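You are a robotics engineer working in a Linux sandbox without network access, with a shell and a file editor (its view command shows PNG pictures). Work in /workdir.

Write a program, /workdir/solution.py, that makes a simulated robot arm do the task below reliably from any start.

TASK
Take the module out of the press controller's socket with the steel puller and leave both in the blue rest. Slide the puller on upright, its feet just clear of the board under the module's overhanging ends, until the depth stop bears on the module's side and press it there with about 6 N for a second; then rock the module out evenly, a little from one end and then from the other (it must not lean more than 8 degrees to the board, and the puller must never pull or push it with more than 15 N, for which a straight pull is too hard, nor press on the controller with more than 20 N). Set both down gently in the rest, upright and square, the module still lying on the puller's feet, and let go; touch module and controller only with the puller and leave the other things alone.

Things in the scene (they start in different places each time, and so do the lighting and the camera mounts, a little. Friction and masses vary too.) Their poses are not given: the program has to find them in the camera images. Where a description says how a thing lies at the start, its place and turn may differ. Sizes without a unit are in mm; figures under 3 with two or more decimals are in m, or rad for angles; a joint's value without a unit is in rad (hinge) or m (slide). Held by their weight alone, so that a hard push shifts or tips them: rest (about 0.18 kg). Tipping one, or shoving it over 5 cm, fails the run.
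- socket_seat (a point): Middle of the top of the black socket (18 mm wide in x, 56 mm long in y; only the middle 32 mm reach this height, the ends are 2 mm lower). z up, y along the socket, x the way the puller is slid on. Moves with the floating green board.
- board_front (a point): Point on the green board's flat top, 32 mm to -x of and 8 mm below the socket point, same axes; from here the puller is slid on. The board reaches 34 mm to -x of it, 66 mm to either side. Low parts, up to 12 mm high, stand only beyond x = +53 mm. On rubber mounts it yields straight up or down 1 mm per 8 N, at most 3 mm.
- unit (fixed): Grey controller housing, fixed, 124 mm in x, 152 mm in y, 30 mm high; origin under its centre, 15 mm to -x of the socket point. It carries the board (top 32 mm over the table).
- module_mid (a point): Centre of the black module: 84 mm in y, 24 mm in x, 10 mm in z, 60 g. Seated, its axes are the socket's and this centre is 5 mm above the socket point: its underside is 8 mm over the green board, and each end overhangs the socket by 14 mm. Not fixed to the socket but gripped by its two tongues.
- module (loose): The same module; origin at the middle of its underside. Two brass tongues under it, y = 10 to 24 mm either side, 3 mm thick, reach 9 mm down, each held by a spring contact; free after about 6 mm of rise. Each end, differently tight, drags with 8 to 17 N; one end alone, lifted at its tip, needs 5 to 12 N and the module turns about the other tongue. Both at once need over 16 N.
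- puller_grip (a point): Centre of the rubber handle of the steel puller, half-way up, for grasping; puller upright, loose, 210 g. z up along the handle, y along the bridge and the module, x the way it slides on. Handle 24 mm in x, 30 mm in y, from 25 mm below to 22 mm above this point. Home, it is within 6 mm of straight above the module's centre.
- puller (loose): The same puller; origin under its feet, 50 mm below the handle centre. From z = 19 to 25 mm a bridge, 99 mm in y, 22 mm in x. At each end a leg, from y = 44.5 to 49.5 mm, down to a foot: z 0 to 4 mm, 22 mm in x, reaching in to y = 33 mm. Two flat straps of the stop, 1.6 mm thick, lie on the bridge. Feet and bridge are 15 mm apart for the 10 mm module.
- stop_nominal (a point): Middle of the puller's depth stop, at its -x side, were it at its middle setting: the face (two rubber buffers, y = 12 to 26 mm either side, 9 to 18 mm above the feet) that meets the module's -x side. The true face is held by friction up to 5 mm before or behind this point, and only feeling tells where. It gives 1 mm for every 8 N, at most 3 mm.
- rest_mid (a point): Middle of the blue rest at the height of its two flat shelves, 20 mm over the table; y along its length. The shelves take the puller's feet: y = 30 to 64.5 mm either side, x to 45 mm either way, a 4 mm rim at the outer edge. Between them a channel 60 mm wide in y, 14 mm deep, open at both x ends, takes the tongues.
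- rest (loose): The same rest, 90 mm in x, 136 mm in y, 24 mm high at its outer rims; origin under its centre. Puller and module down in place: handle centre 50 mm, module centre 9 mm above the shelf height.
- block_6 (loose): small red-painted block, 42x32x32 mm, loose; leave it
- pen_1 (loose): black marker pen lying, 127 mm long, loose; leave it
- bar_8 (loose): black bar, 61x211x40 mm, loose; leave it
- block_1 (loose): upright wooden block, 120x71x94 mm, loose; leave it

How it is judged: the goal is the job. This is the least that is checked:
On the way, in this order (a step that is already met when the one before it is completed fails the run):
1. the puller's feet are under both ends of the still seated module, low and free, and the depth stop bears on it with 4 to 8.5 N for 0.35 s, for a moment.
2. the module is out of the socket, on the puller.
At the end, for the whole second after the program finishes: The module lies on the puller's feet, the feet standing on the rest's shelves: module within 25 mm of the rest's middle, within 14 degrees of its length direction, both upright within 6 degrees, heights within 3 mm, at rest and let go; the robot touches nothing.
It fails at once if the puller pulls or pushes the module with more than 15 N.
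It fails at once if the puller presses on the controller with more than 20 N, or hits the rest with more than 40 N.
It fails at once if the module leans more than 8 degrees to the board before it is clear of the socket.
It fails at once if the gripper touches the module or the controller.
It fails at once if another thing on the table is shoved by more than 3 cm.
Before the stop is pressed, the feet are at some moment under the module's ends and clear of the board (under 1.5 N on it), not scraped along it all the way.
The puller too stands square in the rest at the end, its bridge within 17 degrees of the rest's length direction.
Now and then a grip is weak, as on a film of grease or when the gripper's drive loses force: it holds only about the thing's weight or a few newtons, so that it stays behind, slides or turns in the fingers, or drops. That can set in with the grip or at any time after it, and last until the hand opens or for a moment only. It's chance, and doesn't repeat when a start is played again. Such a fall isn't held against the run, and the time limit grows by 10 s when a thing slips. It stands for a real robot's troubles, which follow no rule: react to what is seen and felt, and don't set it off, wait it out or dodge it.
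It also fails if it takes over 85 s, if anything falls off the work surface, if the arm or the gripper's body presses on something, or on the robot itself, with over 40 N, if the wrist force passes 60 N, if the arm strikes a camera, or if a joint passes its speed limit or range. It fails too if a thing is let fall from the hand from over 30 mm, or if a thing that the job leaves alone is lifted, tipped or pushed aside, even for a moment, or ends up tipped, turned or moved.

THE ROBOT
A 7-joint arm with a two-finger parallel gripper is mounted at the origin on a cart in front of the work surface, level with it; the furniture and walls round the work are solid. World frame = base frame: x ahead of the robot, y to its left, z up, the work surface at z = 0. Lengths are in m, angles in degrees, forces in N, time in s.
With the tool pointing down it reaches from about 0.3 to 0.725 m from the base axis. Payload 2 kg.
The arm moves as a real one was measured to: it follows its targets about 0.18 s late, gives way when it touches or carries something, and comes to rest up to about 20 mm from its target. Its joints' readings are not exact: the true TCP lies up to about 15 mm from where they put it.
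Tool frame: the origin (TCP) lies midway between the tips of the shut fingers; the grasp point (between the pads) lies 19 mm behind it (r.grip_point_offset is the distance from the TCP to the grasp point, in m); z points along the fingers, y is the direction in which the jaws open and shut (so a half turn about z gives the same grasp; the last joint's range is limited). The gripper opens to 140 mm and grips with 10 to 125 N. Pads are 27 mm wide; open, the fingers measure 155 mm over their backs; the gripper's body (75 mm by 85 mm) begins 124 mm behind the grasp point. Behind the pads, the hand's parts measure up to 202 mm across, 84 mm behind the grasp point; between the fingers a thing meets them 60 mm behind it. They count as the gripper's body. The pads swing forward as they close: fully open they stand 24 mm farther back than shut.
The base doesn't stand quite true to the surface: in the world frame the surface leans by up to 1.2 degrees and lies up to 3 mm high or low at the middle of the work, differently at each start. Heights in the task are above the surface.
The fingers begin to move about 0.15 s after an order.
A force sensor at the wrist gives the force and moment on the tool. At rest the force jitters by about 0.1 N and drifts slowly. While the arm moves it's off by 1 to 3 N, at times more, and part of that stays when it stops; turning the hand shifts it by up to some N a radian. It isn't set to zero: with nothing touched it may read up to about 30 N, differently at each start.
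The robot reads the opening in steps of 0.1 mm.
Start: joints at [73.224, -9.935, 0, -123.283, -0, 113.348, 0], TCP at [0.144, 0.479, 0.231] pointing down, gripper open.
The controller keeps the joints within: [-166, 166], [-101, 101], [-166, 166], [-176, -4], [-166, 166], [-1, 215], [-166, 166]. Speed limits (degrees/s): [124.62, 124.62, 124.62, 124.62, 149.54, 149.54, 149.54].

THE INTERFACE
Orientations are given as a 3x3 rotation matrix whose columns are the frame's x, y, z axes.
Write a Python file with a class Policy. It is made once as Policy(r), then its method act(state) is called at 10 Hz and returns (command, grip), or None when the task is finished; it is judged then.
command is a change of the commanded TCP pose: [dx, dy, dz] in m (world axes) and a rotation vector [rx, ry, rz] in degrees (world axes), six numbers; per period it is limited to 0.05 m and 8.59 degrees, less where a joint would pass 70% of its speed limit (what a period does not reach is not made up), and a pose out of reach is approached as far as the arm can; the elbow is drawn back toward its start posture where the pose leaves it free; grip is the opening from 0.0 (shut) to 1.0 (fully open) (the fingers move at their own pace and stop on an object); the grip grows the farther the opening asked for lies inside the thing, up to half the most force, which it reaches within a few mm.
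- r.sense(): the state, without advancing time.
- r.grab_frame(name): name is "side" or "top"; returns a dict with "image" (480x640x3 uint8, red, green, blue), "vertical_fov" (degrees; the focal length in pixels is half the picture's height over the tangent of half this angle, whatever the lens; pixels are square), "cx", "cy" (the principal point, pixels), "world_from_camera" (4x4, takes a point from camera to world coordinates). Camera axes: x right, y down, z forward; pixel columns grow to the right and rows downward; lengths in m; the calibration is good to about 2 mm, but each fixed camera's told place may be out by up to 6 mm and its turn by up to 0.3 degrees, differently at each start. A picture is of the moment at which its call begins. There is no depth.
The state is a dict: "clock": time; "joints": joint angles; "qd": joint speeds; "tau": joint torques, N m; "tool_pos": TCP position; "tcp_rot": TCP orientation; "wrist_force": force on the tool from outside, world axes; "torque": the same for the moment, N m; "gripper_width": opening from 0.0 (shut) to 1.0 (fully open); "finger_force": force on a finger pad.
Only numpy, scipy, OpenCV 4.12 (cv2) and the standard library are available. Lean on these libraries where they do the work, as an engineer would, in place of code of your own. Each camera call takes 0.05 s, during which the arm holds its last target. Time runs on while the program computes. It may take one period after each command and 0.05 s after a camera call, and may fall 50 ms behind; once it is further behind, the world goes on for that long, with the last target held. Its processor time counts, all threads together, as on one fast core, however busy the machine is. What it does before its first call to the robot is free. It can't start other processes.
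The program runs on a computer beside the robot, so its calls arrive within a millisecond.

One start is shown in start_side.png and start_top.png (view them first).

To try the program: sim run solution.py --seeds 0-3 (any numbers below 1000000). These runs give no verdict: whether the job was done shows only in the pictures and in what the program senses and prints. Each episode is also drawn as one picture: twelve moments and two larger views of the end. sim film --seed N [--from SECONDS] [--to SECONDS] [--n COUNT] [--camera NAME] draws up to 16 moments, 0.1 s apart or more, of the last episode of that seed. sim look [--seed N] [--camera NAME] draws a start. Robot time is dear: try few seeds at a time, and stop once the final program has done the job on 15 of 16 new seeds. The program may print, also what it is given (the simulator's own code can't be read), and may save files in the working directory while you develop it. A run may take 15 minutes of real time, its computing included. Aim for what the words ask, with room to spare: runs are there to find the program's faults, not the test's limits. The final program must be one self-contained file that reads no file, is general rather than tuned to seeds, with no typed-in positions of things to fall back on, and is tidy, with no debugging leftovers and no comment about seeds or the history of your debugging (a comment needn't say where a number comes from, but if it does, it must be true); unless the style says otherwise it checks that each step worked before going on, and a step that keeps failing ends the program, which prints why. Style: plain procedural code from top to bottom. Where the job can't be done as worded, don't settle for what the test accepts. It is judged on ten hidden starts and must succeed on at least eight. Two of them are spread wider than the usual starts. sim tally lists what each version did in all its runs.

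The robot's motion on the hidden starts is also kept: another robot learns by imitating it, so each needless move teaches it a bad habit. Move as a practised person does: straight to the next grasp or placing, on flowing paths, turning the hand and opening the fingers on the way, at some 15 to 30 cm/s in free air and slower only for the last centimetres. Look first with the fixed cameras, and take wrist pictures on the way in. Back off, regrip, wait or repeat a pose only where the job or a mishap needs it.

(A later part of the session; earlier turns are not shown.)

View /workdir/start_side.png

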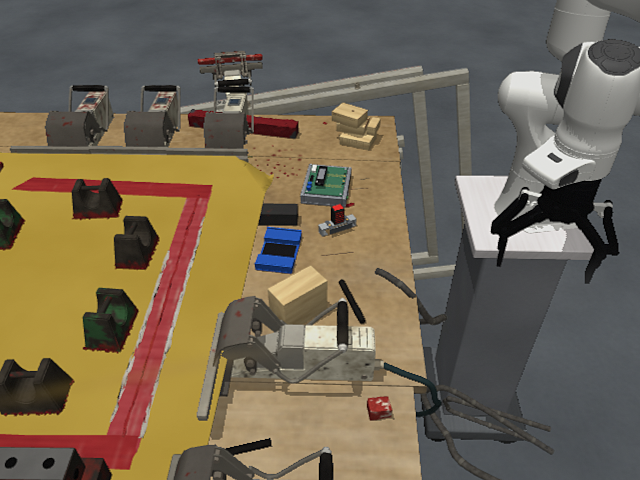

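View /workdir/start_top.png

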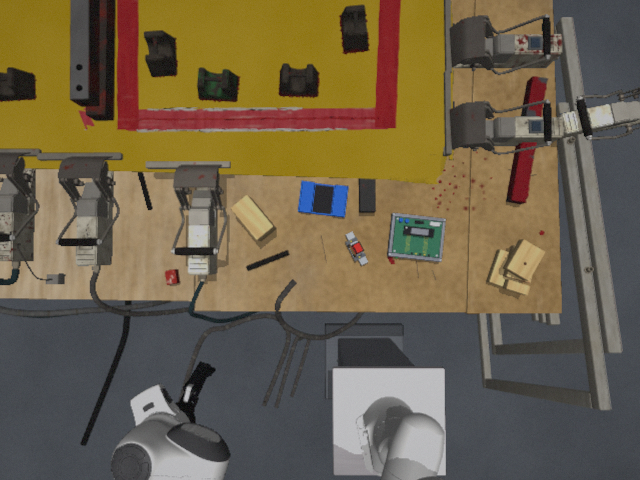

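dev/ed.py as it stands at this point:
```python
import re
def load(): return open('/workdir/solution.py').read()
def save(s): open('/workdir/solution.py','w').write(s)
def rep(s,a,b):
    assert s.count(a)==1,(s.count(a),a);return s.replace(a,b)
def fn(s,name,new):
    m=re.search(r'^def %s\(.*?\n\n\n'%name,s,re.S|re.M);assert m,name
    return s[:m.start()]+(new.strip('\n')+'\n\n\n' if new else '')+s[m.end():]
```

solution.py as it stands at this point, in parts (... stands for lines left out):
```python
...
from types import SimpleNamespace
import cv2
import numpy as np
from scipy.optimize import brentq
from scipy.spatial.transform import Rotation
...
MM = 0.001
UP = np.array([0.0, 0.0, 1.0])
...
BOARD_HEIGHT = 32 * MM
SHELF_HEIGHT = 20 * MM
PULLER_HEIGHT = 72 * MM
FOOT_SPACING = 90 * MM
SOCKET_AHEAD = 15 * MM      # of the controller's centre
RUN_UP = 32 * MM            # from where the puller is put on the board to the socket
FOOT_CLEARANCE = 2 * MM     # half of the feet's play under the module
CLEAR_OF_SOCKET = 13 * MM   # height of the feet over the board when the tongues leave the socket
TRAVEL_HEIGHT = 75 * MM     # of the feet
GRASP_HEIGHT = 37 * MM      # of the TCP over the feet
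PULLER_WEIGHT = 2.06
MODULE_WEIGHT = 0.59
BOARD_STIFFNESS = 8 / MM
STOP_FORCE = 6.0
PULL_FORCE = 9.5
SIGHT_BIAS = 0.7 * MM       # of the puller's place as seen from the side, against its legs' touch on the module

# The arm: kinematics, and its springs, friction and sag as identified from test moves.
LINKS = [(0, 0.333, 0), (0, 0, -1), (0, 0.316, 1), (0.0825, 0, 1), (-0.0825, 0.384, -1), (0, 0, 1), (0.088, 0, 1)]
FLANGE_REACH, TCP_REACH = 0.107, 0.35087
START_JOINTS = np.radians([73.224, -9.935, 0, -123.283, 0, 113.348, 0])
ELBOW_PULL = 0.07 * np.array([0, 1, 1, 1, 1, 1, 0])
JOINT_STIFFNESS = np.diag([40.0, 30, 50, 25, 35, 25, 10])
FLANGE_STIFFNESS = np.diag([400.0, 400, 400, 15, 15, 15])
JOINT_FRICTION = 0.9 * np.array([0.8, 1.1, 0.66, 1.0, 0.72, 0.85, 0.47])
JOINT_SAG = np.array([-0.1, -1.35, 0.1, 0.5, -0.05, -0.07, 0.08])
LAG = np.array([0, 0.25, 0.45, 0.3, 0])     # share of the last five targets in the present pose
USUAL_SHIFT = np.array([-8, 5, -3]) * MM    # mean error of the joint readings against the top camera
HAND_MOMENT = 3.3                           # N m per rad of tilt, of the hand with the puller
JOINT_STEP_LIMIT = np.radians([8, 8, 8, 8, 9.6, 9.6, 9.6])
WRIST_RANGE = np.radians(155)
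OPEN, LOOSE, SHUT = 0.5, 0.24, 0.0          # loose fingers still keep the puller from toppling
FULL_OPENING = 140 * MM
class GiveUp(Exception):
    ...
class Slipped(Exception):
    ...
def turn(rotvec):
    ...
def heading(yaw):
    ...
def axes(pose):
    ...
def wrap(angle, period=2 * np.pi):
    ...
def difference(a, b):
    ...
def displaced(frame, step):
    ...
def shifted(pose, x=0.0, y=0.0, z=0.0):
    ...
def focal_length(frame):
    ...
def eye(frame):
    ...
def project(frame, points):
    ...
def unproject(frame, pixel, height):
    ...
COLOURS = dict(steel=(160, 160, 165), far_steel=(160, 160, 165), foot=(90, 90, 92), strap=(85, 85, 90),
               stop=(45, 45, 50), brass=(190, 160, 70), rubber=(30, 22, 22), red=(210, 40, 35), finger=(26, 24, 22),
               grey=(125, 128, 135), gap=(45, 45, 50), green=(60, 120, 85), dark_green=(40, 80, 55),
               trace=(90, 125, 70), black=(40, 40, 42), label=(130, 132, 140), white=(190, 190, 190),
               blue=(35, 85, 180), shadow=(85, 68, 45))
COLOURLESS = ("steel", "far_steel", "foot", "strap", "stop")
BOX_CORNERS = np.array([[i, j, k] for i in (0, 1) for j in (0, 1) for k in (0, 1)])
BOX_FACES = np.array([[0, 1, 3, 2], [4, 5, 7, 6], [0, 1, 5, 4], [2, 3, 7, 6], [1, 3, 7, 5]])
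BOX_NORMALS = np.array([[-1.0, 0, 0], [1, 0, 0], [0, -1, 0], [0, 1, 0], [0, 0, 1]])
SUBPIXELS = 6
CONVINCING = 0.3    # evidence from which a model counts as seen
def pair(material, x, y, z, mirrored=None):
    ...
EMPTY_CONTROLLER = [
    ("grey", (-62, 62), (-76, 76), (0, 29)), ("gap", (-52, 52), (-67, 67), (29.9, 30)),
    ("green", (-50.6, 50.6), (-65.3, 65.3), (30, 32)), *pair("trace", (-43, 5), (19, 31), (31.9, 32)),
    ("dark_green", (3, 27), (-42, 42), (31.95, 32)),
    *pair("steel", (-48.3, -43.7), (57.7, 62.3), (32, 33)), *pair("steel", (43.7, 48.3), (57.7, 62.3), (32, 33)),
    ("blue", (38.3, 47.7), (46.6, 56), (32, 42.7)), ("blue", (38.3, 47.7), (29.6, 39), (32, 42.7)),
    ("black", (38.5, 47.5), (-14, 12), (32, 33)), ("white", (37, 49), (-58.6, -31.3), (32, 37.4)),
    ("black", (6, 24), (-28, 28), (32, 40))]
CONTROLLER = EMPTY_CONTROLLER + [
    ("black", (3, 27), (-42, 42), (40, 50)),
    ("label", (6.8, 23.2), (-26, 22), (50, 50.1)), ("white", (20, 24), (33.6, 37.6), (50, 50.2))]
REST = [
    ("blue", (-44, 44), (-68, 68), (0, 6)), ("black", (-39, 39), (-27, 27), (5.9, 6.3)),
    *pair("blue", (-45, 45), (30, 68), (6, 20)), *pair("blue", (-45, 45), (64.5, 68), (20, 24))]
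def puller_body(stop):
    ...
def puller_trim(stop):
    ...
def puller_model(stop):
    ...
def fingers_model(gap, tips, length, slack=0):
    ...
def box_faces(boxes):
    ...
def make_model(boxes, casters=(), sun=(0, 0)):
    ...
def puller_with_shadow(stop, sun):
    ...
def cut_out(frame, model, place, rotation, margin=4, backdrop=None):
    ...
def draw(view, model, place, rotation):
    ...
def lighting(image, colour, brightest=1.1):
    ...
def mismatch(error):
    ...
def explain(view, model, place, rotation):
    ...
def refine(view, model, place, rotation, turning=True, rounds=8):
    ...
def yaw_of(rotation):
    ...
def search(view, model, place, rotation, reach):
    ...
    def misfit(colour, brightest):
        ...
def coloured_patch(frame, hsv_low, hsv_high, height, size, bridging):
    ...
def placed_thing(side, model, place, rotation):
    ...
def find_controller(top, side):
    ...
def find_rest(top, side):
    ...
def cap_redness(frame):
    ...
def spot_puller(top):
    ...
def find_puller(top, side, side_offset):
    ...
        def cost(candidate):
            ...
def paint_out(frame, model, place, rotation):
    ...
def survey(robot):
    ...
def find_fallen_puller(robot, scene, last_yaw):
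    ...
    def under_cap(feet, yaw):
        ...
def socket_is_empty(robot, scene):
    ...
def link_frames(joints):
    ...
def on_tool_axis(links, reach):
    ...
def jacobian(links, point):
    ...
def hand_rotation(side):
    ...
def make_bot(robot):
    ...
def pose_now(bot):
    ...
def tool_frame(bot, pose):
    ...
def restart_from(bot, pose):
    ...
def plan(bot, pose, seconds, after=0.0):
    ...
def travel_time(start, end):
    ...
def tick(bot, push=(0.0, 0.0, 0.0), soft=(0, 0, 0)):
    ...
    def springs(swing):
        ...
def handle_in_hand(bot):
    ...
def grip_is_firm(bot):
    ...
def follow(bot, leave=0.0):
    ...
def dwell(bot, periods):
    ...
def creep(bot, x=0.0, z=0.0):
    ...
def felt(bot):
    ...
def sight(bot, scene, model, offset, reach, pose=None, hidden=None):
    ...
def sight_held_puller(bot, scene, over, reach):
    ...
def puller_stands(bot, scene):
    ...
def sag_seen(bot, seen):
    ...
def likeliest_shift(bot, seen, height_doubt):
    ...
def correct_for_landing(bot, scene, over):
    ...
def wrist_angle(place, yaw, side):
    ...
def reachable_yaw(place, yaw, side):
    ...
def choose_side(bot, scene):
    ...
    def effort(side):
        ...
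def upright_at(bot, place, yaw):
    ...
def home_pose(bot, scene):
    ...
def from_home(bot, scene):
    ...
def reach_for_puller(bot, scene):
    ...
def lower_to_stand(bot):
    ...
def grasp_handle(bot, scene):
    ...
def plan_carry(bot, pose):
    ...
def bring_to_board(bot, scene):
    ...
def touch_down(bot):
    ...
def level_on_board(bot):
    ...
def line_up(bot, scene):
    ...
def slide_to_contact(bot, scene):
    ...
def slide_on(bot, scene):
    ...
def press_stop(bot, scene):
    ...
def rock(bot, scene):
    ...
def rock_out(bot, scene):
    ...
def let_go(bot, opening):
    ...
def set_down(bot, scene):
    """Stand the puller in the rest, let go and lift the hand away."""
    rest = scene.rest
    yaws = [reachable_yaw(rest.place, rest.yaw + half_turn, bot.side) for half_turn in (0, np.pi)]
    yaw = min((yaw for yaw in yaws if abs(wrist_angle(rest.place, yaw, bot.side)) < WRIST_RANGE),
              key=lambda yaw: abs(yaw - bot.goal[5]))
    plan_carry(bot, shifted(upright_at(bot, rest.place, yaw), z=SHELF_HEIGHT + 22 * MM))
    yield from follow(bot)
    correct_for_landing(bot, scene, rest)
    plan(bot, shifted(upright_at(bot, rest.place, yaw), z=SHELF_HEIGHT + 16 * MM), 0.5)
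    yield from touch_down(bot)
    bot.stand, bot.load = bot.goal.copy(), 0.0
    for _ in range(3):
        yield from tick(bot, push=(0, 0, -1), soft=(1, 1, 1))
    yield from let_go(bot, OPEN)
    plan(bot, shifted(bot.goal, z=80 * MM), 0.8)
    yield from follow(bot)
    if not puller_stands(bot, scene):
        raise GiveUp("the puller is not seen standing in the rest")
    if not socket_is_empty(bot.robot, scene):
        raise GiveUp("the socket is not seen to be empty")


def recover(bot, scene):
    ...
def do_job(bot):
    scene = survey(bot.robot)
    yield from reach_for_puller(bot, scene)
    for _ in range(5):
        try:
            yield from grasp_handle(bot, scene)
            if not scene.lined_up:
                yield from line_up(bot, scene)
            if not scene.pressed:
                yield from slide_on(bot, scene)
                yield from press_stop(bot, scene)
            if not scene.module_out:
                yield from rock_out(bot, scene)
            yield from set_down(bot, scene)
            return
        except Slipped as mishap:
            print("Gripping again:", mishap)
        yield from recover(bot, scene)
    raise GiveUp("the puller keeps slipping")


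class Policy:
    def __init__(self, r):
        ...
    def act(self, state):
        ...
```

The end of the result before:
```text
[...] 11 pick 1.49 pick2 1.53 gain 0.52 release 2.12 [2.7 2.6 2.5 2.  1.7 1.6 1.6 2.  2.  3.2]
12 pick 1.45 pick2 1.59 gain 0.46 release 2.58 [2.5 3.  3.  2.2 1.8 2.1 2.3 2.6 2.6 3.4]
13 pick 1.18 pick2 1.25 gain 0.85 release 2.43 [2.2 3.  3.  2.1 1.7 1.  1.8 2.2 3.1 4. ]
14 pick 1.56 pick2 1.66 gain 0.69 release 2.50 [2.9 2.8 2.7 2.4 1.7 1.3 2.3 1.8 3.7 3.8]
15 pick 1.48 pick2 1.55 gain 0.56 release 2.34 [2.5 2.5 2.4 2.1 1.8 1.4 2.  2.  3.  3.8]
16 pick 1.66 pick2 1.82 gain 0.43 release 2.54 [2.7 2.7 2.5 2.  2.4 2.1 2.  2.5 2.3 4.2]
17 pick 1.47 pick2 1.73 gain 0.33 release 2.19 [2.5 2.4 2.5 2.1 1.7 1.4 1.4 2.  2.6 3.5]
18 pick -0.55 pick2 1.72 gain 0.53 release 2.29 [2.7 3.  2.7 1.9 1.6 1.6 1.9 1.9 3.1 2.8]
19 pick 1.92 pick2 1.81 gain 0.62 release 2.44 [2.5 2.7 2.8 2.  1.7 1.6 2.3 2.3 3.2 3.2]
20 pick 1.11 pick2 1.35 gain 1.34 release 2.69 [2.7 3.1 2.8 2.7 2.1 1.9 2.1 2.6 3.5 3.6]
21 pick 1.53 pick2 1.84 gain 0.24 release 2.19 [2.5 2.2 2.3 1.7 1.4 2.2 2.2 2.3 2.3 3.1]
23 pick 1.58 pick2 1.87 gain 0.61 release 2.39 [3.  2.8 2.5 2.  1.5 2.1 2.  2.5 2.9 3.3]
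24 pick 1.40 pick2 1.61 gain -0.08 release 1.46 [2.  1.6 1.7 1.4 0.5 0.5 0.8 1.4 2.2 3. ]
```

```bash
cd /workdir; python3 - <<'E'
import sys;sys.path.insert(0,'/workdir/dev')
from ed import *
s=load()
s=rep(s,"PULLER_WEIGHT = 2.06\n","PULLER_WEIGHT = 1.7         # as the wrist sensor reads it\n")
s=rep(s,'''    if not puller_stands(bot, scene):
        raise GiveUp("the puller is not seen standing in the rest")
''','''

def check_result(bot, scene):
    weight_left = (np.mean(bot.readings, axis=0) - bot.zero)[2]
    if not puller_stands(bot, scene):
        raise GiveUp("the puller is not seen standing in the rest")
    if weight_left < PULLER_WEIGHT + MODULE_WEIGHT / 3:
        raise GiveUp("what was set down felt too light for the module to be on the puller")
''')
s=rep(s,"            yield from set_down(bot, scene)\n","            yield from set_down(bot, scene)\n            check_result(bot, scene)\n            print(\"The module lies on the puller in the rest.\")\n")
save(s)
E
awk 'length>120{print FILENAME": "FNR}' solution.py; wc -l solution.py; sed -n '1,62p;300,420p;575,1000p' solution.py | cut -c1-130 | head -c 29000
```

```bash
cd /workdir; tail -135 solution.py
```

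```text
solution.py: 400
1006 solution.py
"""Take the module out of the press controller with the puller and leave both in the rest.

The fixed cameras are read by drawing box models of the things and fitting them to the pictures.
The arm is steered in terms of the puller: a pose is [x, y, z, roll, pitch, yaw] (m, rad) of the point
under its feet, as the joint readings put it. Every step is a generator that yields one command a period.
"""
from types import SimpleNamespace

import cv2
import numpy as np
from scipy.optimize import brentq
from scipy.spatial.transform import Rotation

cv2.setNumThreads(1)

MM = 0.001
UP = np.array([0.0, 0.0, 1.0])

# The scene.
BOARD_HEIGHT = 32 * MM
SHELF_HEIGHT = 20 * MM
PULLER_HEIGHT = 72 * MM
FOOT_SPACING = 90 * MM
SOCKET_AHEAD = 15 * MM      # of the controller's centre
RUN_UP = 32 * MM            # from where the puller is put on the board to the socket
FOOT_CLEARANCE = 2 * MM     # half of the feet's play under the module
CLEAR_OF_SOCKET = 13 * MM   # height of the feet over the board when the tongues leave the socket
TRAVEL_HEIGHT = 75 * MM     # of the feet
GRASP_HEIGHT = 37 * MM      # of the TCP over the feet
PULLER_WEIGHT = 1.7         # as the wrist sensor reads it
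MODULE_WEIGHT = 0.59
BOARD_STIFFNESS = 8 / MM
STOP_FORCE = 6.0
PULL_FORCE = 9.5
SIGHT_BIAS = 0.7 * MM       # of the puller's place as seen from the side, against its legs' touch on the module

# The arm: kinematics, and its springs, friction and sag as identified from test moves.
LINKS = [(0, 0.333, 0), (0, 0, -1), (0, 0.316, 1), (0.0825, 0, 1), (-0.0825, 0.384, -1), (0, 0, 1), (0.088, 0, 1)]
FLANGE_REACH, TCP_REACH = 0.107, 0.35087
START_JOINTS = np.radians([73.224, -9.935, 0, -123.283, 0, 113.348, 0])
ELBOW_PULL = 0.07 * np.array([0, 1, 1, 1, 1, 1, 0])
JOINT_STIFFNESS = np.diag([40.0, 30, 50, 25, 35, 25, 10])
FLANGE_STIFFNESS = np.diag([400.0, 400, 400, 15, 15, 15])
JOINT_FRICTION = 0.9 * np.array([0.8, 1.1, 0.66, 1.0, 0.72, 0.85, 0.47])
JOINT_SAG = np.array([-0.1, -1.35, 0.1, 0.5, -0.05, -0.07, 0.08])
LAG = np.array([0, 0.25, 0.45, 0.3, 0])     # share of the last five targets in the present pose
USUAL_SHIFT = np.array([-8, 5, -3]) * MM    # mean error of the joint readings against the top camera
HAND_MOMENT = 3.3                           # N m per rad of tilt, of the hand with the puller
JOINT_STEP_LIMIT = np.radians([8, 8, 8, 8, 9.6, 9.6, 9.6])
WRIST_RANGE = np.radians(155)
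OPEN, LOOSE, SHUT = 0.5, 0.24, 0.0          # loose fingers still keep the puller from toppling
FULL_OPENING = 140 * MM


class GiveUp(Exception):
    """The job cannot go on."""


class Slipped(Exception):
    """The puller is no longer held as it should be."""


    shares = draw(view, model, place, rotation)[reach:-reach, reach:-reach]
    body = 1 - shares[..., 0]
    border = np.concatenate([view.image[0], view.image[-1], view.image[:, 0], view.image[:, -1]])
    empty = misfit(np.median(border, axis=0) if view.backdrop is None else view.backdrop, 1.1)
    votes = [np.clip(2 * (empty - misfit(colour, 1 + 60 / colour.max())), -1, 1) for colour in model.colours]
    inside = sum(cv2.matchTemplate(vote, shares[..., layer], cv2.TM_CCORR) for layer, vote in enumerate(votes, 1))
    around = cv2.matchTemplate(np.max(votes, axis=0), cv2.dilate(body, np.ones((5, 5))) - body, cv2.TM_CCORR)
    column, row = cv2.minMaxLoc(inside - around)[3]
    found = unproject(view.frame, project(view.frame, place) + [column - reach, row - reach], place[2])
    return found, inside[row, column] / body.sum()


# ---------------------------------------------------------------- finding the things

def coloured_patch(frame, hsv_low, hsv_high, height, size, bridging):
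    """Place and heading of the patch of this colour that is nearest to the given (x, y) size."""
    mask = cv2.inRange(cv2.cvtColor(frame["image"], cv2.COLOR_RGB2HSV), hsv_low, hsv_high)
    mask = cv2.morphologyEx(mask, cv2.MORPH_OPEN, np.ones((2 + bridging // 7,) * 2))
    mask = cv2.morphologyEx(mask, cv2.MORPH_CLOSE, np.ones((bridging, bridging)))
    patches = []
    for outline in cv2.findContours(mask, cv2.RETR_EXTERNAL, cv2.CHAIN_APPROX_SIMPLE)[0]:
        corners = [unproject(frame, pixel, height)[:2] for pixel in cv2.convexHull(outline)[:, 0]]
        centre, sides, angle = cv2.minAreaRect(np.float32(corners))
        yaw = wrap(np.radians(angle + 90 * (sides[0] > sides[1])), np.pi)
        patches.append((np.abs(np.sort(sides) - size).max(), np.array([*centre, 0]), yaw))
    misfit, place, yaw = min(patches, key=lambda patch: patch[0], default=(np.inf, None, None))
    return (place, yaw) if misfit < 30 * MM else None


def placed_thing(side, model, place, rotation):
    """A thing's place and heading as seen from above, and how far off from there the side camera has it."""
    side_place, _ = search(cut_out(side, model, place, rotation, 13), model, place, rotation, 10)
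    side_place, _ = refine(cut_out(side, model, side_place, rotation), model, side_place, rotation, rounds=20)
    return SimpleNamespace(place=place, yaw=yaw_of(rotation), side_offset=side_place - place)


def find_controller(top, side):
    patch = coloured_patch(top, (50, 60, 55), (90, 255, 255), BOARD_HEIGHT, (0.102, 0.132), 9)
    if patch is None:
        raise GiveUp("the controller is not to be seen")
    model, (place, yaw) = make_model(CONTROLLER), patch
    view = cut_out(top, model, place, heading(yaw))
    yaw = min((yaw, yaw + np.pi), key=lambda option: explain(view, model, place, heading(option)).cost)
    place, rotation = refine(view, model, place, heading(yaw))
    return placed_thing(side, model, place, rotation)


def find_rest(top, side):
    patch = coloured_patch(top, (100, 110, 60), (125, 255, 255), SHELF_HEIGHT, (0.090, 0.136), 29)
    if patch is None:
        raise GiveUp("the rest is not to be seen")
    model, place, rotation = make_model(REST), patch[0], heading(patch[1])
    place, rotation = refine(cut_out(top, model, place, rotation), model, place, rotation, rounds=3)
    return placed_thing(side, model, place, rotation)


def cap_redness(frame):
    """How red the picture is, averaged over the size of the handle's cap."""
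    red, green, blue = cv2.split(frame["image"].astype(np.float32))
    return cv2.blur((red - green) * (red > 2 * np.maximum(green, blue)), (7, 7))


def spot_puller(top):
    """Rough place and bridge direction: a red cap with steel on two opposite sides."""
    redness = cap_redness(top)
    steel = cv2.inRange(cv2.cvtColor(top["image"], cv2.COLOR_RGB2HSV), (0, 0, 90), (180, 50, 255))
    steel = cv2.blur(steel.astype(np.float32) / 255, (5, 5))
    yaws = np.radians(np.arange(0, 180, 3))
    ends = 40 * MM * np.c_[-np.sin(yaws), np.cos(yaws), 0 * yaws]
    best, found = 40, None
    for row, column in np.argwhere((redness == cv2.dilate(redness, np.ones((9, 9)))) & (redness > 60)):
        place = unproject(top, (column, row), PULLER_HEIGHT) - PULLER_HEIGHT * UP
        pixels = project(top, place + 25 * MM * UP + [ends, -ends]).astype(np.float32)
        at_ends = cv2.remap(steel, pixels, None, cv2.INTER_LINEAR)
        score = at_ends.min(0) - np.roll(at_ends.mean(0), len(yaws) // 2)
        score = redness[row, column] * np.mean([np.roll(score, k) for k in range(-2, 3)], axis=0)
        if score.max() > best:
            best, found = score.max(), (place, yaws[score.argmax()])
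    if found is None:
        raise GiveUp("no upright puller is to be seen")
    return found


def find_puller(top, side, side_offset):
    """The puller's place, heading and stop setting. Only the stop tells its back from its front, so both are tried."""
    place, yaw = spot_puller(top)
    options = []
    plain = puller_with_shadow(-9, (0, 0))
    views = [cut_out(top, plain, place, heading(yaw)), cut_out(side, plain, place + side_offset, heading(yaw))]
    for rotation in (heading(yaw), heading(yaw + np.pi)):
        places, model = [place, place + side_offset], plain

        def cost(candidate):
            return sum(explain(view, candidate, at, rotation).cost for view, at in zip(views, places))

        for rounds in (4, 2):
            places[0], rotation = refine(views[0], model, places[0], rotation, rounds=rounds)
            places[1], _ = refine(views[1], model, places[1], rotation, turning=False, rounds=rounds + 2)
            if model is plain:
                stop = min(range(-17, -6, 2), key=lambda option: cost(puller_with_shadow(option, (0, 0))))
                model = min((puller_with_shadow(stop, (x, y)) for x in (-0.2, 0, 0.2) for y in (-0.2, 0, 0.2)), key=cost)
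        options.append(SimpleNamespace(cost=cost(model), place=places[0], yaw=yaw_of(rotation), roll=0.0, stop=stop,
                                       side_offset=places[1] - places[0]))
    return min(options, key=lambda option: option.cost)


def paint_out(frame, model, place, rotation):
    """The picture as it would be without the model's thing."""
    mask = np.zeros(frame["image"].shape[:2], np.uint8)
    pixels = project(frame, model.quads.reshape(-1, 3) @ rotation.T + place)
    cv2.fillConvexPoly(mask, cv2.convexHull(np.round(pixels).astype(np.int32)), 1)
    return dict(frame, image=cv2.inpaint(frame["image"], cv2.dilate(mask, np.ones((5, 5))), 3, cv2.INPAINT_TELEA))


def survey(robot):
    """Find everything. Places are as the top camera has them."""
    top, side = robot.grab_frame("top"), robot.grab_frame("side")
    unit = find_controller(top, side)
    puller = find_puller(top, side, unit.side_offset)
    model, rotation = puller_model(puller.stop), heading(puller.yaw)
    return SimpleNamespace(unit=unit, rest=find_rest(top, side), puller=puller,
                np.max(np.abs(inverse @ step) / JOINT_STEP_LIMIT))
    bot.aim, bot.commanded = aim, displaced(bot.commanded, step)
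    yield np.r_[step[:3], np.degrees(step[3:])], bot.grip

    moment = bot.state["torque"] + HAND_MOMENT * np.cross(bot.state["tcp_rot"][:, 2], UP)
    bot.readings = bot.readings[-7:] + [np.r_[bot.state["wrist_force"], moment]]
    if bot.load and not handle_in_hand(bot):
        raise Slipped("the puller left the fingers")


def handle_in_hand(bot):
    return 18 * MM < bot.state["gripper_width"] * FULL_OPENING < 28 * MM


def grip_is_firm(bot):
    return handle_in_hand(bot) and bot.state["finger_force"] > 45


def follow(bot, leave=0.0):
    """Run along the planned path, but for its last `leave` seconds."""
    while any(leg.seconds - leg.time > leave for leg in bot.legs):
        yield from tick(bot)


def dwell(bot, periods):
    for _ in range(periods):
        yield from tick(bot)


def creep(bot, x=0.0, z=0.0):
    bot.goal = shifted(bot.goal, x=x, z=z)
    yield from tick(bot)


def felt(bot):
    """Force on the puller and moment about its feet since the sensor was zeroed, in its level axes."""
    force, moment = np.split(bot.readings[-1] - bot.zero, 2)
    lever = (TCP_REACH + GRASP_HEIGHT) * bot.state["tcp_rot"][:, 2]
    level = heading(bot.goal[5])
    return force @ level, (moment - np.cross(lever, force)) @ level


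# ---------------------------------------------------------------- seeing the hand
# The arm hides the hand from the top camera. The side camera leaves the distance along its line of sight open.

def sight(bot, scene, model, offset, reach, pose=None, hidden=None):
    """Look from the side for a model near a pose (the hand's, if none is given) and return the shift seen."""
    bot.state = bot.robot.sense()
    frame = bot.robot.grab_frame("side")
    pose = pose_now(bot) if pose is None else pose
    place, rotation = pose[:3] + bot.shift + offset, axes(pose - [0, 0, 0, bot.level_roll, 0, 0])
    view = cut_out(frame, model, place, rotation, reach + 3, scene.side_backdrop)
    place, evidence = search(view, model, place, rotation, reach)
    view = cut_out(frame, model, place, rotation, 3, scene.side_backdrop)
    if hidden:
        view.visible *= draw(view, hidden, place, rotation)[..., 0] > 0.9
    place, _ = refine(view, model, place, rotation, turning=False)
    return SimpleNamespace(shift=place - offset - pose[:3], evidence=evidence, ray=place - eye(frame), frame=frame)


def sight_held_puller(bot, scene, over, reach):
    return sight(bot, scene, puller_model(scene.puller.stop), over.side_offset, reach,
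                 hidden=fingers_model(22, GRASP_HEIGHT / MM, 66, slack=5))


def puller_stands(bot, scene):
    """Whether the puller is seen where it last had something under it."""
    nearest = min((scene.puller, scene.unit, scene.rest), key=lambda thing: np.linalg.norm(thing.place - bot.stand[:3]))
    seen = sight(bot, scene, puller_model(scene.puller.stop), nearest.side_offset, 2, pose=bot.stand)
    return seen.evidence > CONVINCING


def sag_seen(bot, seen):
    """How much lower the thing is than expected, if it has not moved sideways."""
    return bot.shift[2] - likeliest_shift(bot, seen, np.inf)[2]


def likeliest_shift(bot, seen, height_doubt):
    """The shift on the line of sight nearest to the one expected, whose x and y are good to about 7 mm."""
    weighted = seen.ray / np.square([7 * MM, 7 * MM, height_doubt])
    return seen.shift + seen.ray * (weighted @ (bot.shift - seen.shift)) / (weighted @ seen.ray)


def correct_for_landing(bot, scene, over):
    """Update the shift from a look at the carried puller, which may have slid down in the fingers."""
    seen = sight_held_puller(bot, scene, over, 10)
    if seen.evidence > CONVINCING:
        bot.shift = likeliest_shift(bot, seen, 30 * MM if sag_seen(bot, seen) > 9 * MM else 6 * MM)


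# ---------------------------------------------------------------- the steps of the job

def wrist_angle(place, yaw, side):
    return np.arctan2(place[1], place[0]) - yaw - side * np.pi / 2


def reachable_yaw(place, yaw, side):
    """The same heading, wound so that the last joint is nearest the middle of its range."""
    angle = wrist_angle(place, yaw, side)
    return yaw + angle - wrap(angle)


def choose_side(bot, scene):
    """Of the two ways round to take the handle, the one within the wrist's range that turns the hand least."""
    def effort(side):
        angles = [wrap(wrist_angle(thing.place, thing.yaw, side)) for thing in (scene.puller, scene.unit)]
        travel = np.abs(np.diff([np.radians(bot.state["joints"][6]), *angles])).sum()
        return travel + 100 * max(0, np.abs(angles).max() - WRIST_RANGE)

    bot.side = min((1, -1), key=effort)
    restart_from(bot, pose_now(bot))


def upright_at(bot, place, yaw):
    """The pose that puts the puller at a place in the top camera's world."""
    return np.r_[place - bot.shift, bot.level_roll, 0, reachable_yaw(place, yaw, bot.side)]


def home_pose(bot, scene):
    """The puller standing on the board, centred under the module."""
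    return shifted(upright_at(bot, scene.unit.place, scene.unit.yaw), x=SOCKET_AHEAD, z=BOARD_HEIGHT)


def from_home(bot, scene):
    """Where the puller is, from its home pose and in the socket's axes."""
    return (pose_now(bot) - home_pose(bot, scene))[:3] @ heading(scene.unit.yaw)


def reach_for_puller(bot, scene):
    """Bring the open hand over the handle and see where the fingers really are."""
    choose_side(bot, scene)
    puller = scene.puller
    lean = np.array([0, 0, 0, puller.roll, 0, 0])
    above = shifted(upright_at(bot, puller.place, puller.yaw) + lean, z=120 * MM)
    seconds = travel_time(bot.goal, above)
    plan(bot, above, seconds)
    plan(bot, shifted(above, z=-60 * MM), 1.0, after=seconds - 0.7)
    yield from follow(bot, leave=0.35)
    model = fingers_model(OPEN * FULL_OPENING / MM, GRASP_HEIGHT / MM + 6, 50)
    seen = sight(bot, scene, model, puller.side_offset, 10)
    if seen.evidence < 0:
        raise GiveUp("the fingers are not to be seen over the puller")
    bot.grasp_shift = likeliest_shift(bot, seen, 5 * MM)
    bot.shift = bot.grasp_shift.copy()
    bot.stand = upright_at(bot, puller.place, puller.yaw) + lean


def lower_to_stand(bot):
    plan(bot, np.r_[bot.stand[:2], bot.goal[2], bot.stand[3:]], 0.4)
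    plan(bot, bot.stand, 0.4 + abs(bot.goal[2] - bot.stand[2]) / 0.12)
    yield from follow(bot)


def grasp_handle(bot, scene):
    """Lower the open hand round the handle of the standing puller and close it."""
    yield from lower_to_stand(bot)
    bot.grip = SHUT
    yield from tick(bot)
    bot.zero = np.mean(bot.readings[-3:], axis=0) - np.r_[PULLER_WEIGHT * UP, 0, 0, 0]
    for _ in range(10):
        was_firm = grip_is_firm(bot)
        yield from tick(bot, soft=(1, 1, 1))
        if was_firm and grip_is_firm(bot):
            bot.shift += (bot.stand - pose_now(bot))[:3]
            bot.load = PULLER_WEIGHT + MODULE_WEIGHT * scene.module_out
            return
    raise Slipped("the fingers got no firm hold of the handle")


def plan_carry(bot, pose):
    """Up, across and down to the pose in one sweep."""
    nearby = np.linalg.norm((pose - bot.goal)[:2]) < 15 * MM
    height = max(pose[2] if nearby else TRAVEL_HEIGHT - bot.shift[2], bot.goal[2])
    seconds = travel_time(bot.goal, pose)
    plan(bot, np.r_[bot.goal[:2], height, bot.goal[3:]], 0.8)
    plan(bot, np.r_[pose[:2], height, pose[3:]], seconds, after=0.5)
    plan(bot, pose, 0.8, after=seconds)


def bring_to_board(bot, scene):
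    """Carry the puller to above the board; if the grip fails as it sets off, put it back."""
    plan_carry(bot, shifted(home_pose(bot, scene), x=-RUN_UP - 4 * MM, z=24 * MM))
    while bot.legs:
        yield from tick(bot)
        if not grip_is_firm(bot) and np.linalg.norm((bot.targets[-1] - bot.stand)[:2]) < 15 * MM:
            restart_from(bot, bot.targets[-1])
            yield from lower_to_stand(bot)
            raise Slipped("the grip gave way on lifting")


def touch_down(bot):
    """Lower the puller slowly until its feet bear on something."""
    for period in range(28):
        yield from creep(bot, z=-1.4 * MM)
        bot.zero = np.mean(bot.readings[-7:-2], axis=0)
        sunk = bot.targets[-4][2] - pose_now(bot)[2]
        held_back = period > 8 and sunk < -7 * MM
        if held_back or (period > 2 and felt(bot)[0][2] > 1.3):
            restart_from(bot, np.r_[bot.goal[:2], pose_now(bot)[2], bot.goal[3:]])
            return
    raise GiveUp("the puller's feet found nothing to stand on")


def level_on_board(bot):
    """Press lightly and roll until both feet bear. That tells the board's height and lean."""
    touched = bot.goal.copy()
    push, low_side, levers = 7.5, 0, []
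    for _ in range(36):
        yield from tick(bot, push=(0, 0, -push), soft=(1, 1, 1))
        pose, (force, moment) = pose_now(bot), felt(bot)
        if not grip_is_firm(bot) or touched[2] - pose[2] > 3 * MM + 50 * MM * abs(pose[3] - touched[3]):
            raise Slipped("the grip gave way on the board")
        push = np.clip(push + 0.1 * (8 - force[2]), 3, 12)
        if force[2] > 4.5:
            levers.append(moment[0] / force[2])
        if len(levers) >= 3:
            lever = np.mean(levers[-3:])
            low_side = low_side or np.sign(lever)
            if lever * low_side < 15 * MM:
                bot.level_roll, bot.shift[2] = pose[3], BOARD_HEIGHT - force[2] / BOARD_STIFFNESS - pose[2]
                restart_from(bot, np.r_[pose[:4], bot.goal[4:]])
                return
            bot.goal[3] += low_side * np.radians(0.2 if len(levers) < 10 else 0.3)
    raise Slipped("the puller hangs askew in the fingers")


def line_up(bot, scene):
    """Stand the puller on the board before the module and measure how it lies to it."""
    yield from bring_to_board(bot, scene)
    correct_for_landing(bot, scene, scene.unit)
    plan(bot, shifted(home_pose(bot, scene), x=-RUN_UP, z=18 * MM), 0.5)
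    yield from touch_down(bot)
    bot.stand = np.r_[bot.goal[:2], BOARD_HEIGHT - bot.grasp_shift[2], bot.goal[3:]]
    yield from level_on_board(bot)
    if bot.goal[2] - bot.stand[2] > 12 * MM:
        raise Slipped("the puller has slid down in the fingers")
    seen = sight_held_puller(bot, scene, scene.unit, 6)
    if seen.evidence < CONVINCING:
        raise Slipped("the puller is not seen standing on the board")
    bot.shift = likeliest_shift(bot, seen, 0.1 * MM) + heading(scene.unit.yaw)[:, 1] * SIGHT_BIAS
    scene.lined_up = True


def slide_to_contact(bot, scene):
    """Slide forward, the feet off the board, until something stops the puller. Returns its x from home."""
    depth, raised, scraping = from_home(bot, scene)[0], 0.0, 0
    for _ in range(40):
        yield from creep(bot, x=1.5 * MM)
        before, depth, force = depth, from_home(bot, scene)[0], felt(bot)[0]
        bot.stand = shifted(home_pose(bot, scene), x=depth)
        scraping = scraping + 1 if force[2] > 1.2 else 0
        if not grip_is_firm(bot) or scraping > 9:
            raise Slipped("the grip gave way while sliding on")
        if scraping > 1 and raised < 1.4 * MM:
            raised += 0.5 * MM
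            bot.goal[2] += 0.5 * MM
            bot.shift[2] -= 0.5 * MM
        if force[0] < -3.5 or (force[0] < -1.1 and depth - before < 0.6 * MM):
            restart_from(bot, shifted(bot.stand, z=FOOT_CLEARANCE))
            return depth
        if depth > 12 * MM:
            break
    raise GiveUp("the depth stop did not meet the module")


def slide_on(bot, scene):
    """Slide the feet under the module; if a leg catches on its end, step aside and try again."""
    for _ in range(5):
        depth = from_home(bot, scene)[0]
        start = depth - 5 * MM if depth > -RUN_UP + 5 * MM else depth
        plan(bot, shifted(home_pose(bot, scene), x=start, z=FOOT_CLEARANCE), 0.5)
        yield from dwell(bot, 6)
        if (yield from slide_to_contact(bot, scene)) > -9 * MM:
            return
        bot.shift -= heading(scene.unit.yaw)[:, 1] * np.sign(felt(bot)[1][2]) * 2.5 * MM
    raise GiveUp("the puller keeps catching on the module")


def press_stop(bot, scene):
    """Bear on the module's side with the stop for a second."""
    push, held = STOP_FORCE - 0.5, 0
    for period in range(50):
        yield from tick(bot, push=(push, 0, 0), soft=(1, 1, 0))
        if not grip_is_firm(bot):
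            raise Slipped("the grip gave way at the stop")
        shortfall = STOP_FORCE + felt(bot)[0][0]
        if period > 2:
            push = np.clip(push + 0.25 * shortfall, 1, 11)
        held = held + 1 if abs(shortfall) < 1.2 else 0
        if held > 10:
            scene.pressed = True
            return
    raise GiveUp("the stop could not be pressed steadily")


def rock(bot, scene):
    """Pull steadily, too lightly to draw both tongues, and roll from end to end until the hand comes up."""
    side, swings, push = 1, 0, 1.5
    for period in range(200):
        effort = np.clip((swings - 3) / 4, 0, 1)
        if period > 2:
            bot.goal[3] += side * np.radians(0.45)
        if side * (bot.goal[3] - bot.level_roll) > np.radians(3 + effort):
            side, swings = -side, swings + 1
        bot.goal[2] += np.clip(pose_now(bot)[2] - bot.goal[2], 0, 0.5 * MM)
        yield from tick(bot, push=(0, 0, push), soft=(1, 1, 1))
        pull, rise = -felt(bot)[0][2], from_home(bot, scene)[2] - 2 * FOOT_CLEARANCE
        if rise > 13 * MM or (rise > 4 * MM and pull < 4) or not grip_is_firm(bot):
            return
        wanted = PULL_FORCE + 2.5 * effort
        push = np.clip(push + np.clip(0.2 * (wanted - pull), -1, 1), 0, wanted + 1)
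    raise GiveUp("the module would not come out")


def rock_out(bot, scene):
    """Rock the module out, and see that it is the puller that has come up and not the hand alone."""
    for _ in range(4):
        yield from rock(bot, scene)
        free = -felt(bot)[0][2] < 4 and grip_is_firm(bot)
        pose = np.r_[bot.goal[:2], pose_now(bot)[2:4], bot.goal[4:]]
        restart_from(bot, shifted(pose, z=12 * MM * free))
        plan(bot, np.r_[bot.goal[:3], bot.level_roll, bot.goal[4:]], 0.3)
        yield from follow(bot)
        sag = sag_seen(bot, sight_held_puller(bot, scene, scene.unit, 12))
        if from_home(bot, scene)[2] - sag > CLEAR_OF_SOCKET and -felt(bot)[0][2] < 4:
            scene.module_out = True
            bot.load += MODULE_WEIGHT
            return
        if sag > 3 * MM or not grip_is_firm(bot):
            raise Slipped("the grip gave way while rocking")
    raise GiveUp("the module keeps catching in the socket")


def let_go(bot, opening):
    bot.load, bot.grip = 0.0, opening
    for _ in range(15):
        yield from tick(bot, soft=(1, 1, 1))
        if bot.state["gripper_width"] > 0.85 * opening:
            return
    raise GiveUp("the hand does not open")


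def set_down(bot, scene):
    """Stand the puller in the rest, let go and lift the hand away."""
    rest = scene.rest
    yaws = [reachable_yaw(rest.place, rest.yaw + half_turn, bot.side) for half_turn in (0, np.pi)]
    yaw = min((yaw for yaw in yaws if abs(wrist_angle(rest.place, yaw, bot.side)) < WRIST_RANGE),
              key=lambda yaw: abs(yaw - bot.goal[5]))
    plan_carry(bot, shifted(upright_at(bot, rest.place, yaw), z=SHELF_HEIGHT + 22 * MM))
    yield from follow(bot)
    correct_for_landing(bot, scene, rest)
    plan(bot, shifted(upright_at(bot, rest.place, yaw), z=SHELF_HEIGHT + 16 * MM), 0.5)
    yield from touch_down(bot)
    bot.stand, bot.load = bot.goal.copy(), 0.0
    for _ in range(3):
        yield from tick(bot, push=(0, 0, -1), soft=(1, 1, 1))
    yield from let_go(bot, OPEN)
    plan(bot, shifted(bot.goal, z=80 * MM), 0.8)
    yield from follow(bot)


def check_result(bot, scene):
    weight_left = (np.mean(bot.readings, axis=0) - bot.zero)[2]
    if not puller_stands(bot, scene):
        raise GiveUp("the puller is not seen standing in the rest")
    if weight_left < PULLER_WEIGHT + MODULE_WEIGHT / 3:
        raise GiveUp("what was set down felt too light for the module to be on the puller")
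    if not socket_is_empty(bot.robot, scene):
        raise GiveUp("the socket is not seen to be empty")


def recover(bot, scene):
    """Open the hand and bring it over the puller, wherever that has got to."""
    in_hand, pose = handle_in_hand(bot), pose_now(bot)
    over_stand = np.linalg.norm((pose - bot.stand)[:2]) < 20 * MM
    restart_from(bot, pose if over_stand else bot.targets[-1])
    if not scene.lined_up:
        bot.shift, bot.level_roll = bot.grasp_shift.copy(), 0.0
    bot.load = 0.0
    if in_hand:
        yield from dwell(bot, 2)    # for the push to die away
        yield from let_go(bot, LOOSE)
        return
    yield from let_go(bot, OPEN)
    if over_stand and puller_stands(bot, scene):
        return
    bearing = np.arctan2(pose[1], pose[0]) - 0.3
    out_of_view = np.array([0.33 * np.cos(bearing), 0.33 * np.sin(bearing), 0.14, 0, 0, bot.goal[5] - 0.3])
    plan(bot, np.r_[bot.goal[:2], out_of_view[2], bot.goal[3:]], 0.7)
    plan(bot, out_of_view, travel_time(bot.goal, out_of_view), after=0.3)
    yield from follow(bot)
    find_fallen_puller(bot.robot, scene, pose[5])
    bot.shift, bot.level_roll = bot.grasp_shift.copy(), 0.0
    scene.lined_up = scene.pressed = scene.module_out
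    yield from reach_for_puller(bot, scene)


def do_job(bot):
    scene = survey(bot.robot)
    yield from reach_for_puller(bot, scene)
    for _ in range(5):
        try:
            yield from grasp_handle(bot, scene)
            if not scene.lined_up:
                yield from line_up(bot, scene)
            if not scene.pressed:
                yield from slide_on(bot, scene)
                yield from press_stop(bot, scene)
            if not scene.module_out:
                yield from rock_out(bot, scene)
            yield from set_down(bot, scene)
            check_result(bot, scene)
            print("The module lies on the puller in the rest.")
            return
        except Slipped as mishap:
            print("Gripping again:", mishap)
        yield from recover(bot, scene)
    raise GiveUp("the puller keeps slipping")


class Policy:
    def __init__(self, r):
        self.bot = make_bot(r)
        self.steps = do_job(self.bot)

    def act(self, state):
```

```text
    side, swings, push = 1, 0, 1.5
    for period in range(200):
        effort = np.clip((swings - 3) / 4, 0, 1)
        if period > 2:
            bot.goal[3] += side * np.radians(0.45)
        if side * (bot.goal[3] - bot.level_roll) > np.radians(3 + effort):
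            side, swings = -side, swings + 1
        bot.goal[2] += np.clip(pose_now(bot)[2] - bot.goal[2], 0, 0.5 * MM)
        yield from tick(bot, push=(0, 0, push), soft=(1, 1, 1))
        pull, rise = -felt(bot)[0][2], from_home(bot, scene)[2] - 2 * FOOT_CLEARANCE
        if rise > 13 * MM or (rise > 4 * MM and pull < 4) or not grip_is_firm(bot):
            return
        wanted = PULL_FORCE + 2.5 * effort
        push = np.clip(push + np.clip(0.2 * (wanted - pull), -1, 1), 0, wanted + 1)
    raise GiveUp("the module would not come out")


def rock_out(bot, scene):
    """Rock the module out, and see that it is the puller that has come up and not the hand alone."""
    for _ in range(4):
        yield from rock(bot, scene)
        free = -felt(bot)[0][2] < 4 and grip_is_firm(bot)
        pose = np.r_[bot.goal[:2], pose_now(bot)[2:4], bot.goal[4:]]
        restart_from(bot, shifted(pose, z=12 * MM * free))
        plan(bot, np.r_[bot.goal[:3], bot.level_roll, bot.goal[4:]], 0.3)
        yield from follow(bot)
        sag = sag_seen(bot, sight_held_puller(bot, scene, scene.unit, 12))
        if from_home(bot, scene)[2] - sag > CLEAR_OF_SOCKET and -felt(bot)[0][2] < 4:
            scene.module_out = True
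            bot.load += MODULE_WEIGHT
            return
        if sag > 3 * MM or not grip_is_firm(bot):
            raise Slipped("the grip gave way while rocking")
    raise GiveUp("the module keeps catching in the socket")


def let_go(bot, opening):
    bot.load, bot.grip = 0.0, opening
    for _ in range(15):
        yield from tick(bot, soft=(1, 1, 1))
        if bot.state["gripper_width"] > 0.85 * opening:
            return
    raise GiveUp("the hand does not open")


def set_down(bot, scene):
    """Stand the puller in the rest, let go and lift the hand away."""
    rest = scene.rest
    yaws = [reachable_yaw(rest.place, rest.yaw + half_turn, bot.side) for half_turn in (0, np.pi)]
    yaw = min((yaw for yaw in yaws if abs(wrist_angle(rest.place, yaw, bot.side)) < WRIST_RANGE),
              key=lambda yaw: abs(yaw - bot.goal[5]))
    plan_carry(bot, shifted(upright_at(bot, rest.place, yaw), z=SHELF_HEIGHT + 22 * MM))
    yield from follow(bot)
    correct_for_landing(bot, scene, rest)
    plan(bot, shifted(upright_at(bot, rest.place, yaw), z=SHELF_HEIGHT + 16 * MM), 0.5)
    yield from touch_down(bot)
    bot.stand, bot.load = bot.goal.copy(), 0.0
    for _ in range(3):
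        yield from tick(bot, push=(0, 0, -1), soft=(1, 1, 1))
    yield from let_go(bot, OPEN)
    plan(bot, shifted(bot.goal, z=80 * MM), 0.8)
    yield from follow(bot)


def check_result(bot, scene):
    weight_left = (np.mean(bot.readings, axis=0) - bot.zero)[2]
    if not puller_stands(bot, scene):
        raise GiveUp("the puller is not seen standing in the rest")
    if weight_left < PULLER_WEIGHT + MODULE_WEIGHT / 3:
        raise GiveUp("what was set down felt too light for the module to be on the puller")
    if not socket_is_empty(bot.robot, scene):
        raise GiveUp("the socket is not seen to be empty")


def recover(bot, scene):
    """Open the hand and bring it over the puller, wherever that has got to."""
    in_hand, pose = handle_in_hand(bot), pose_now(bot)
    over_stand = np.linalg.norm((pose - bot.stand)[:2]) < 20 * MM
    restart_from(bot, pose if over_stand else bot.targets[-1])
    if not scene.lined_up:
        bot.shift, bot.level_roll = bot.grasp_shift.copy(), 0.0
    bot.load = 0.0
    if in_hand:
        yield from dwell(bot, 2)    # for the push to die away
        yield from let_go(bot, LOOSE)
        return
    yield from let_go(bot, OPEN)
    if over_stand and puller_stands(bot, scene):
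        return
    bearing = np.arctan2(pose[1], pose[0]) - 0.3
    out_of_view = np.array([0.33 * np.cos(bearing), 0.33 * np.sin(bearing), 0.14, 0, 0, bot.goal[5] - 0.3])
    plan(bot, np.r_[bot.goal[:2], out_of_view[2], bot.goal[3:]], 0.7)
    plan(bot, out_of_view, travel_time(bot.goal, out_of_view), after=0.3)
    yield from follow(bot)
    find_fallen_puller(bot.robot, scene, pose[5])
    bot.shift, bot.level_roll = bot.grasp_shift.copy(), 0.0
    scene.lined_up = scene.pressed = scene.module_out
    yield from reach_for_puller(bot, scene)


def do_job(bot):
    scene = survey(bot.robot)
    yield from reach_for_puller(bot, scene)
    for _ in range(5):
        try:
            yield from grasp_handle(bot, scene)
            if not scene.lined_up:
                yield from line_up(bot, scene)
            if not scene.pressed:
                yield from slide_on(bot, scene)
                yield from press_stop(bot, scene)
            if not scene.module_out:
                yield from rock_out(bot, scene)
            yield from set_down(bot, scene)
            check_result(bot, scene)
            print("The module lies on the puller in the rest.")
            return
        except Slipped as mishap:
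            print("Gripping again:", mishap)
        yield from recover(bot, scene)
    raise GiveUp("the puller keeps slipping")


class Policy:
    def __init__(self, r):
        self.bot = make_bot(r)
        self.steps = do_job(self.bot)

    def act(self, state):
        self.bot.state = state
        try:
            return next(self.steps, None)
        except GiveUp as reason:
            print("Giving up:", reason)
            return None
```

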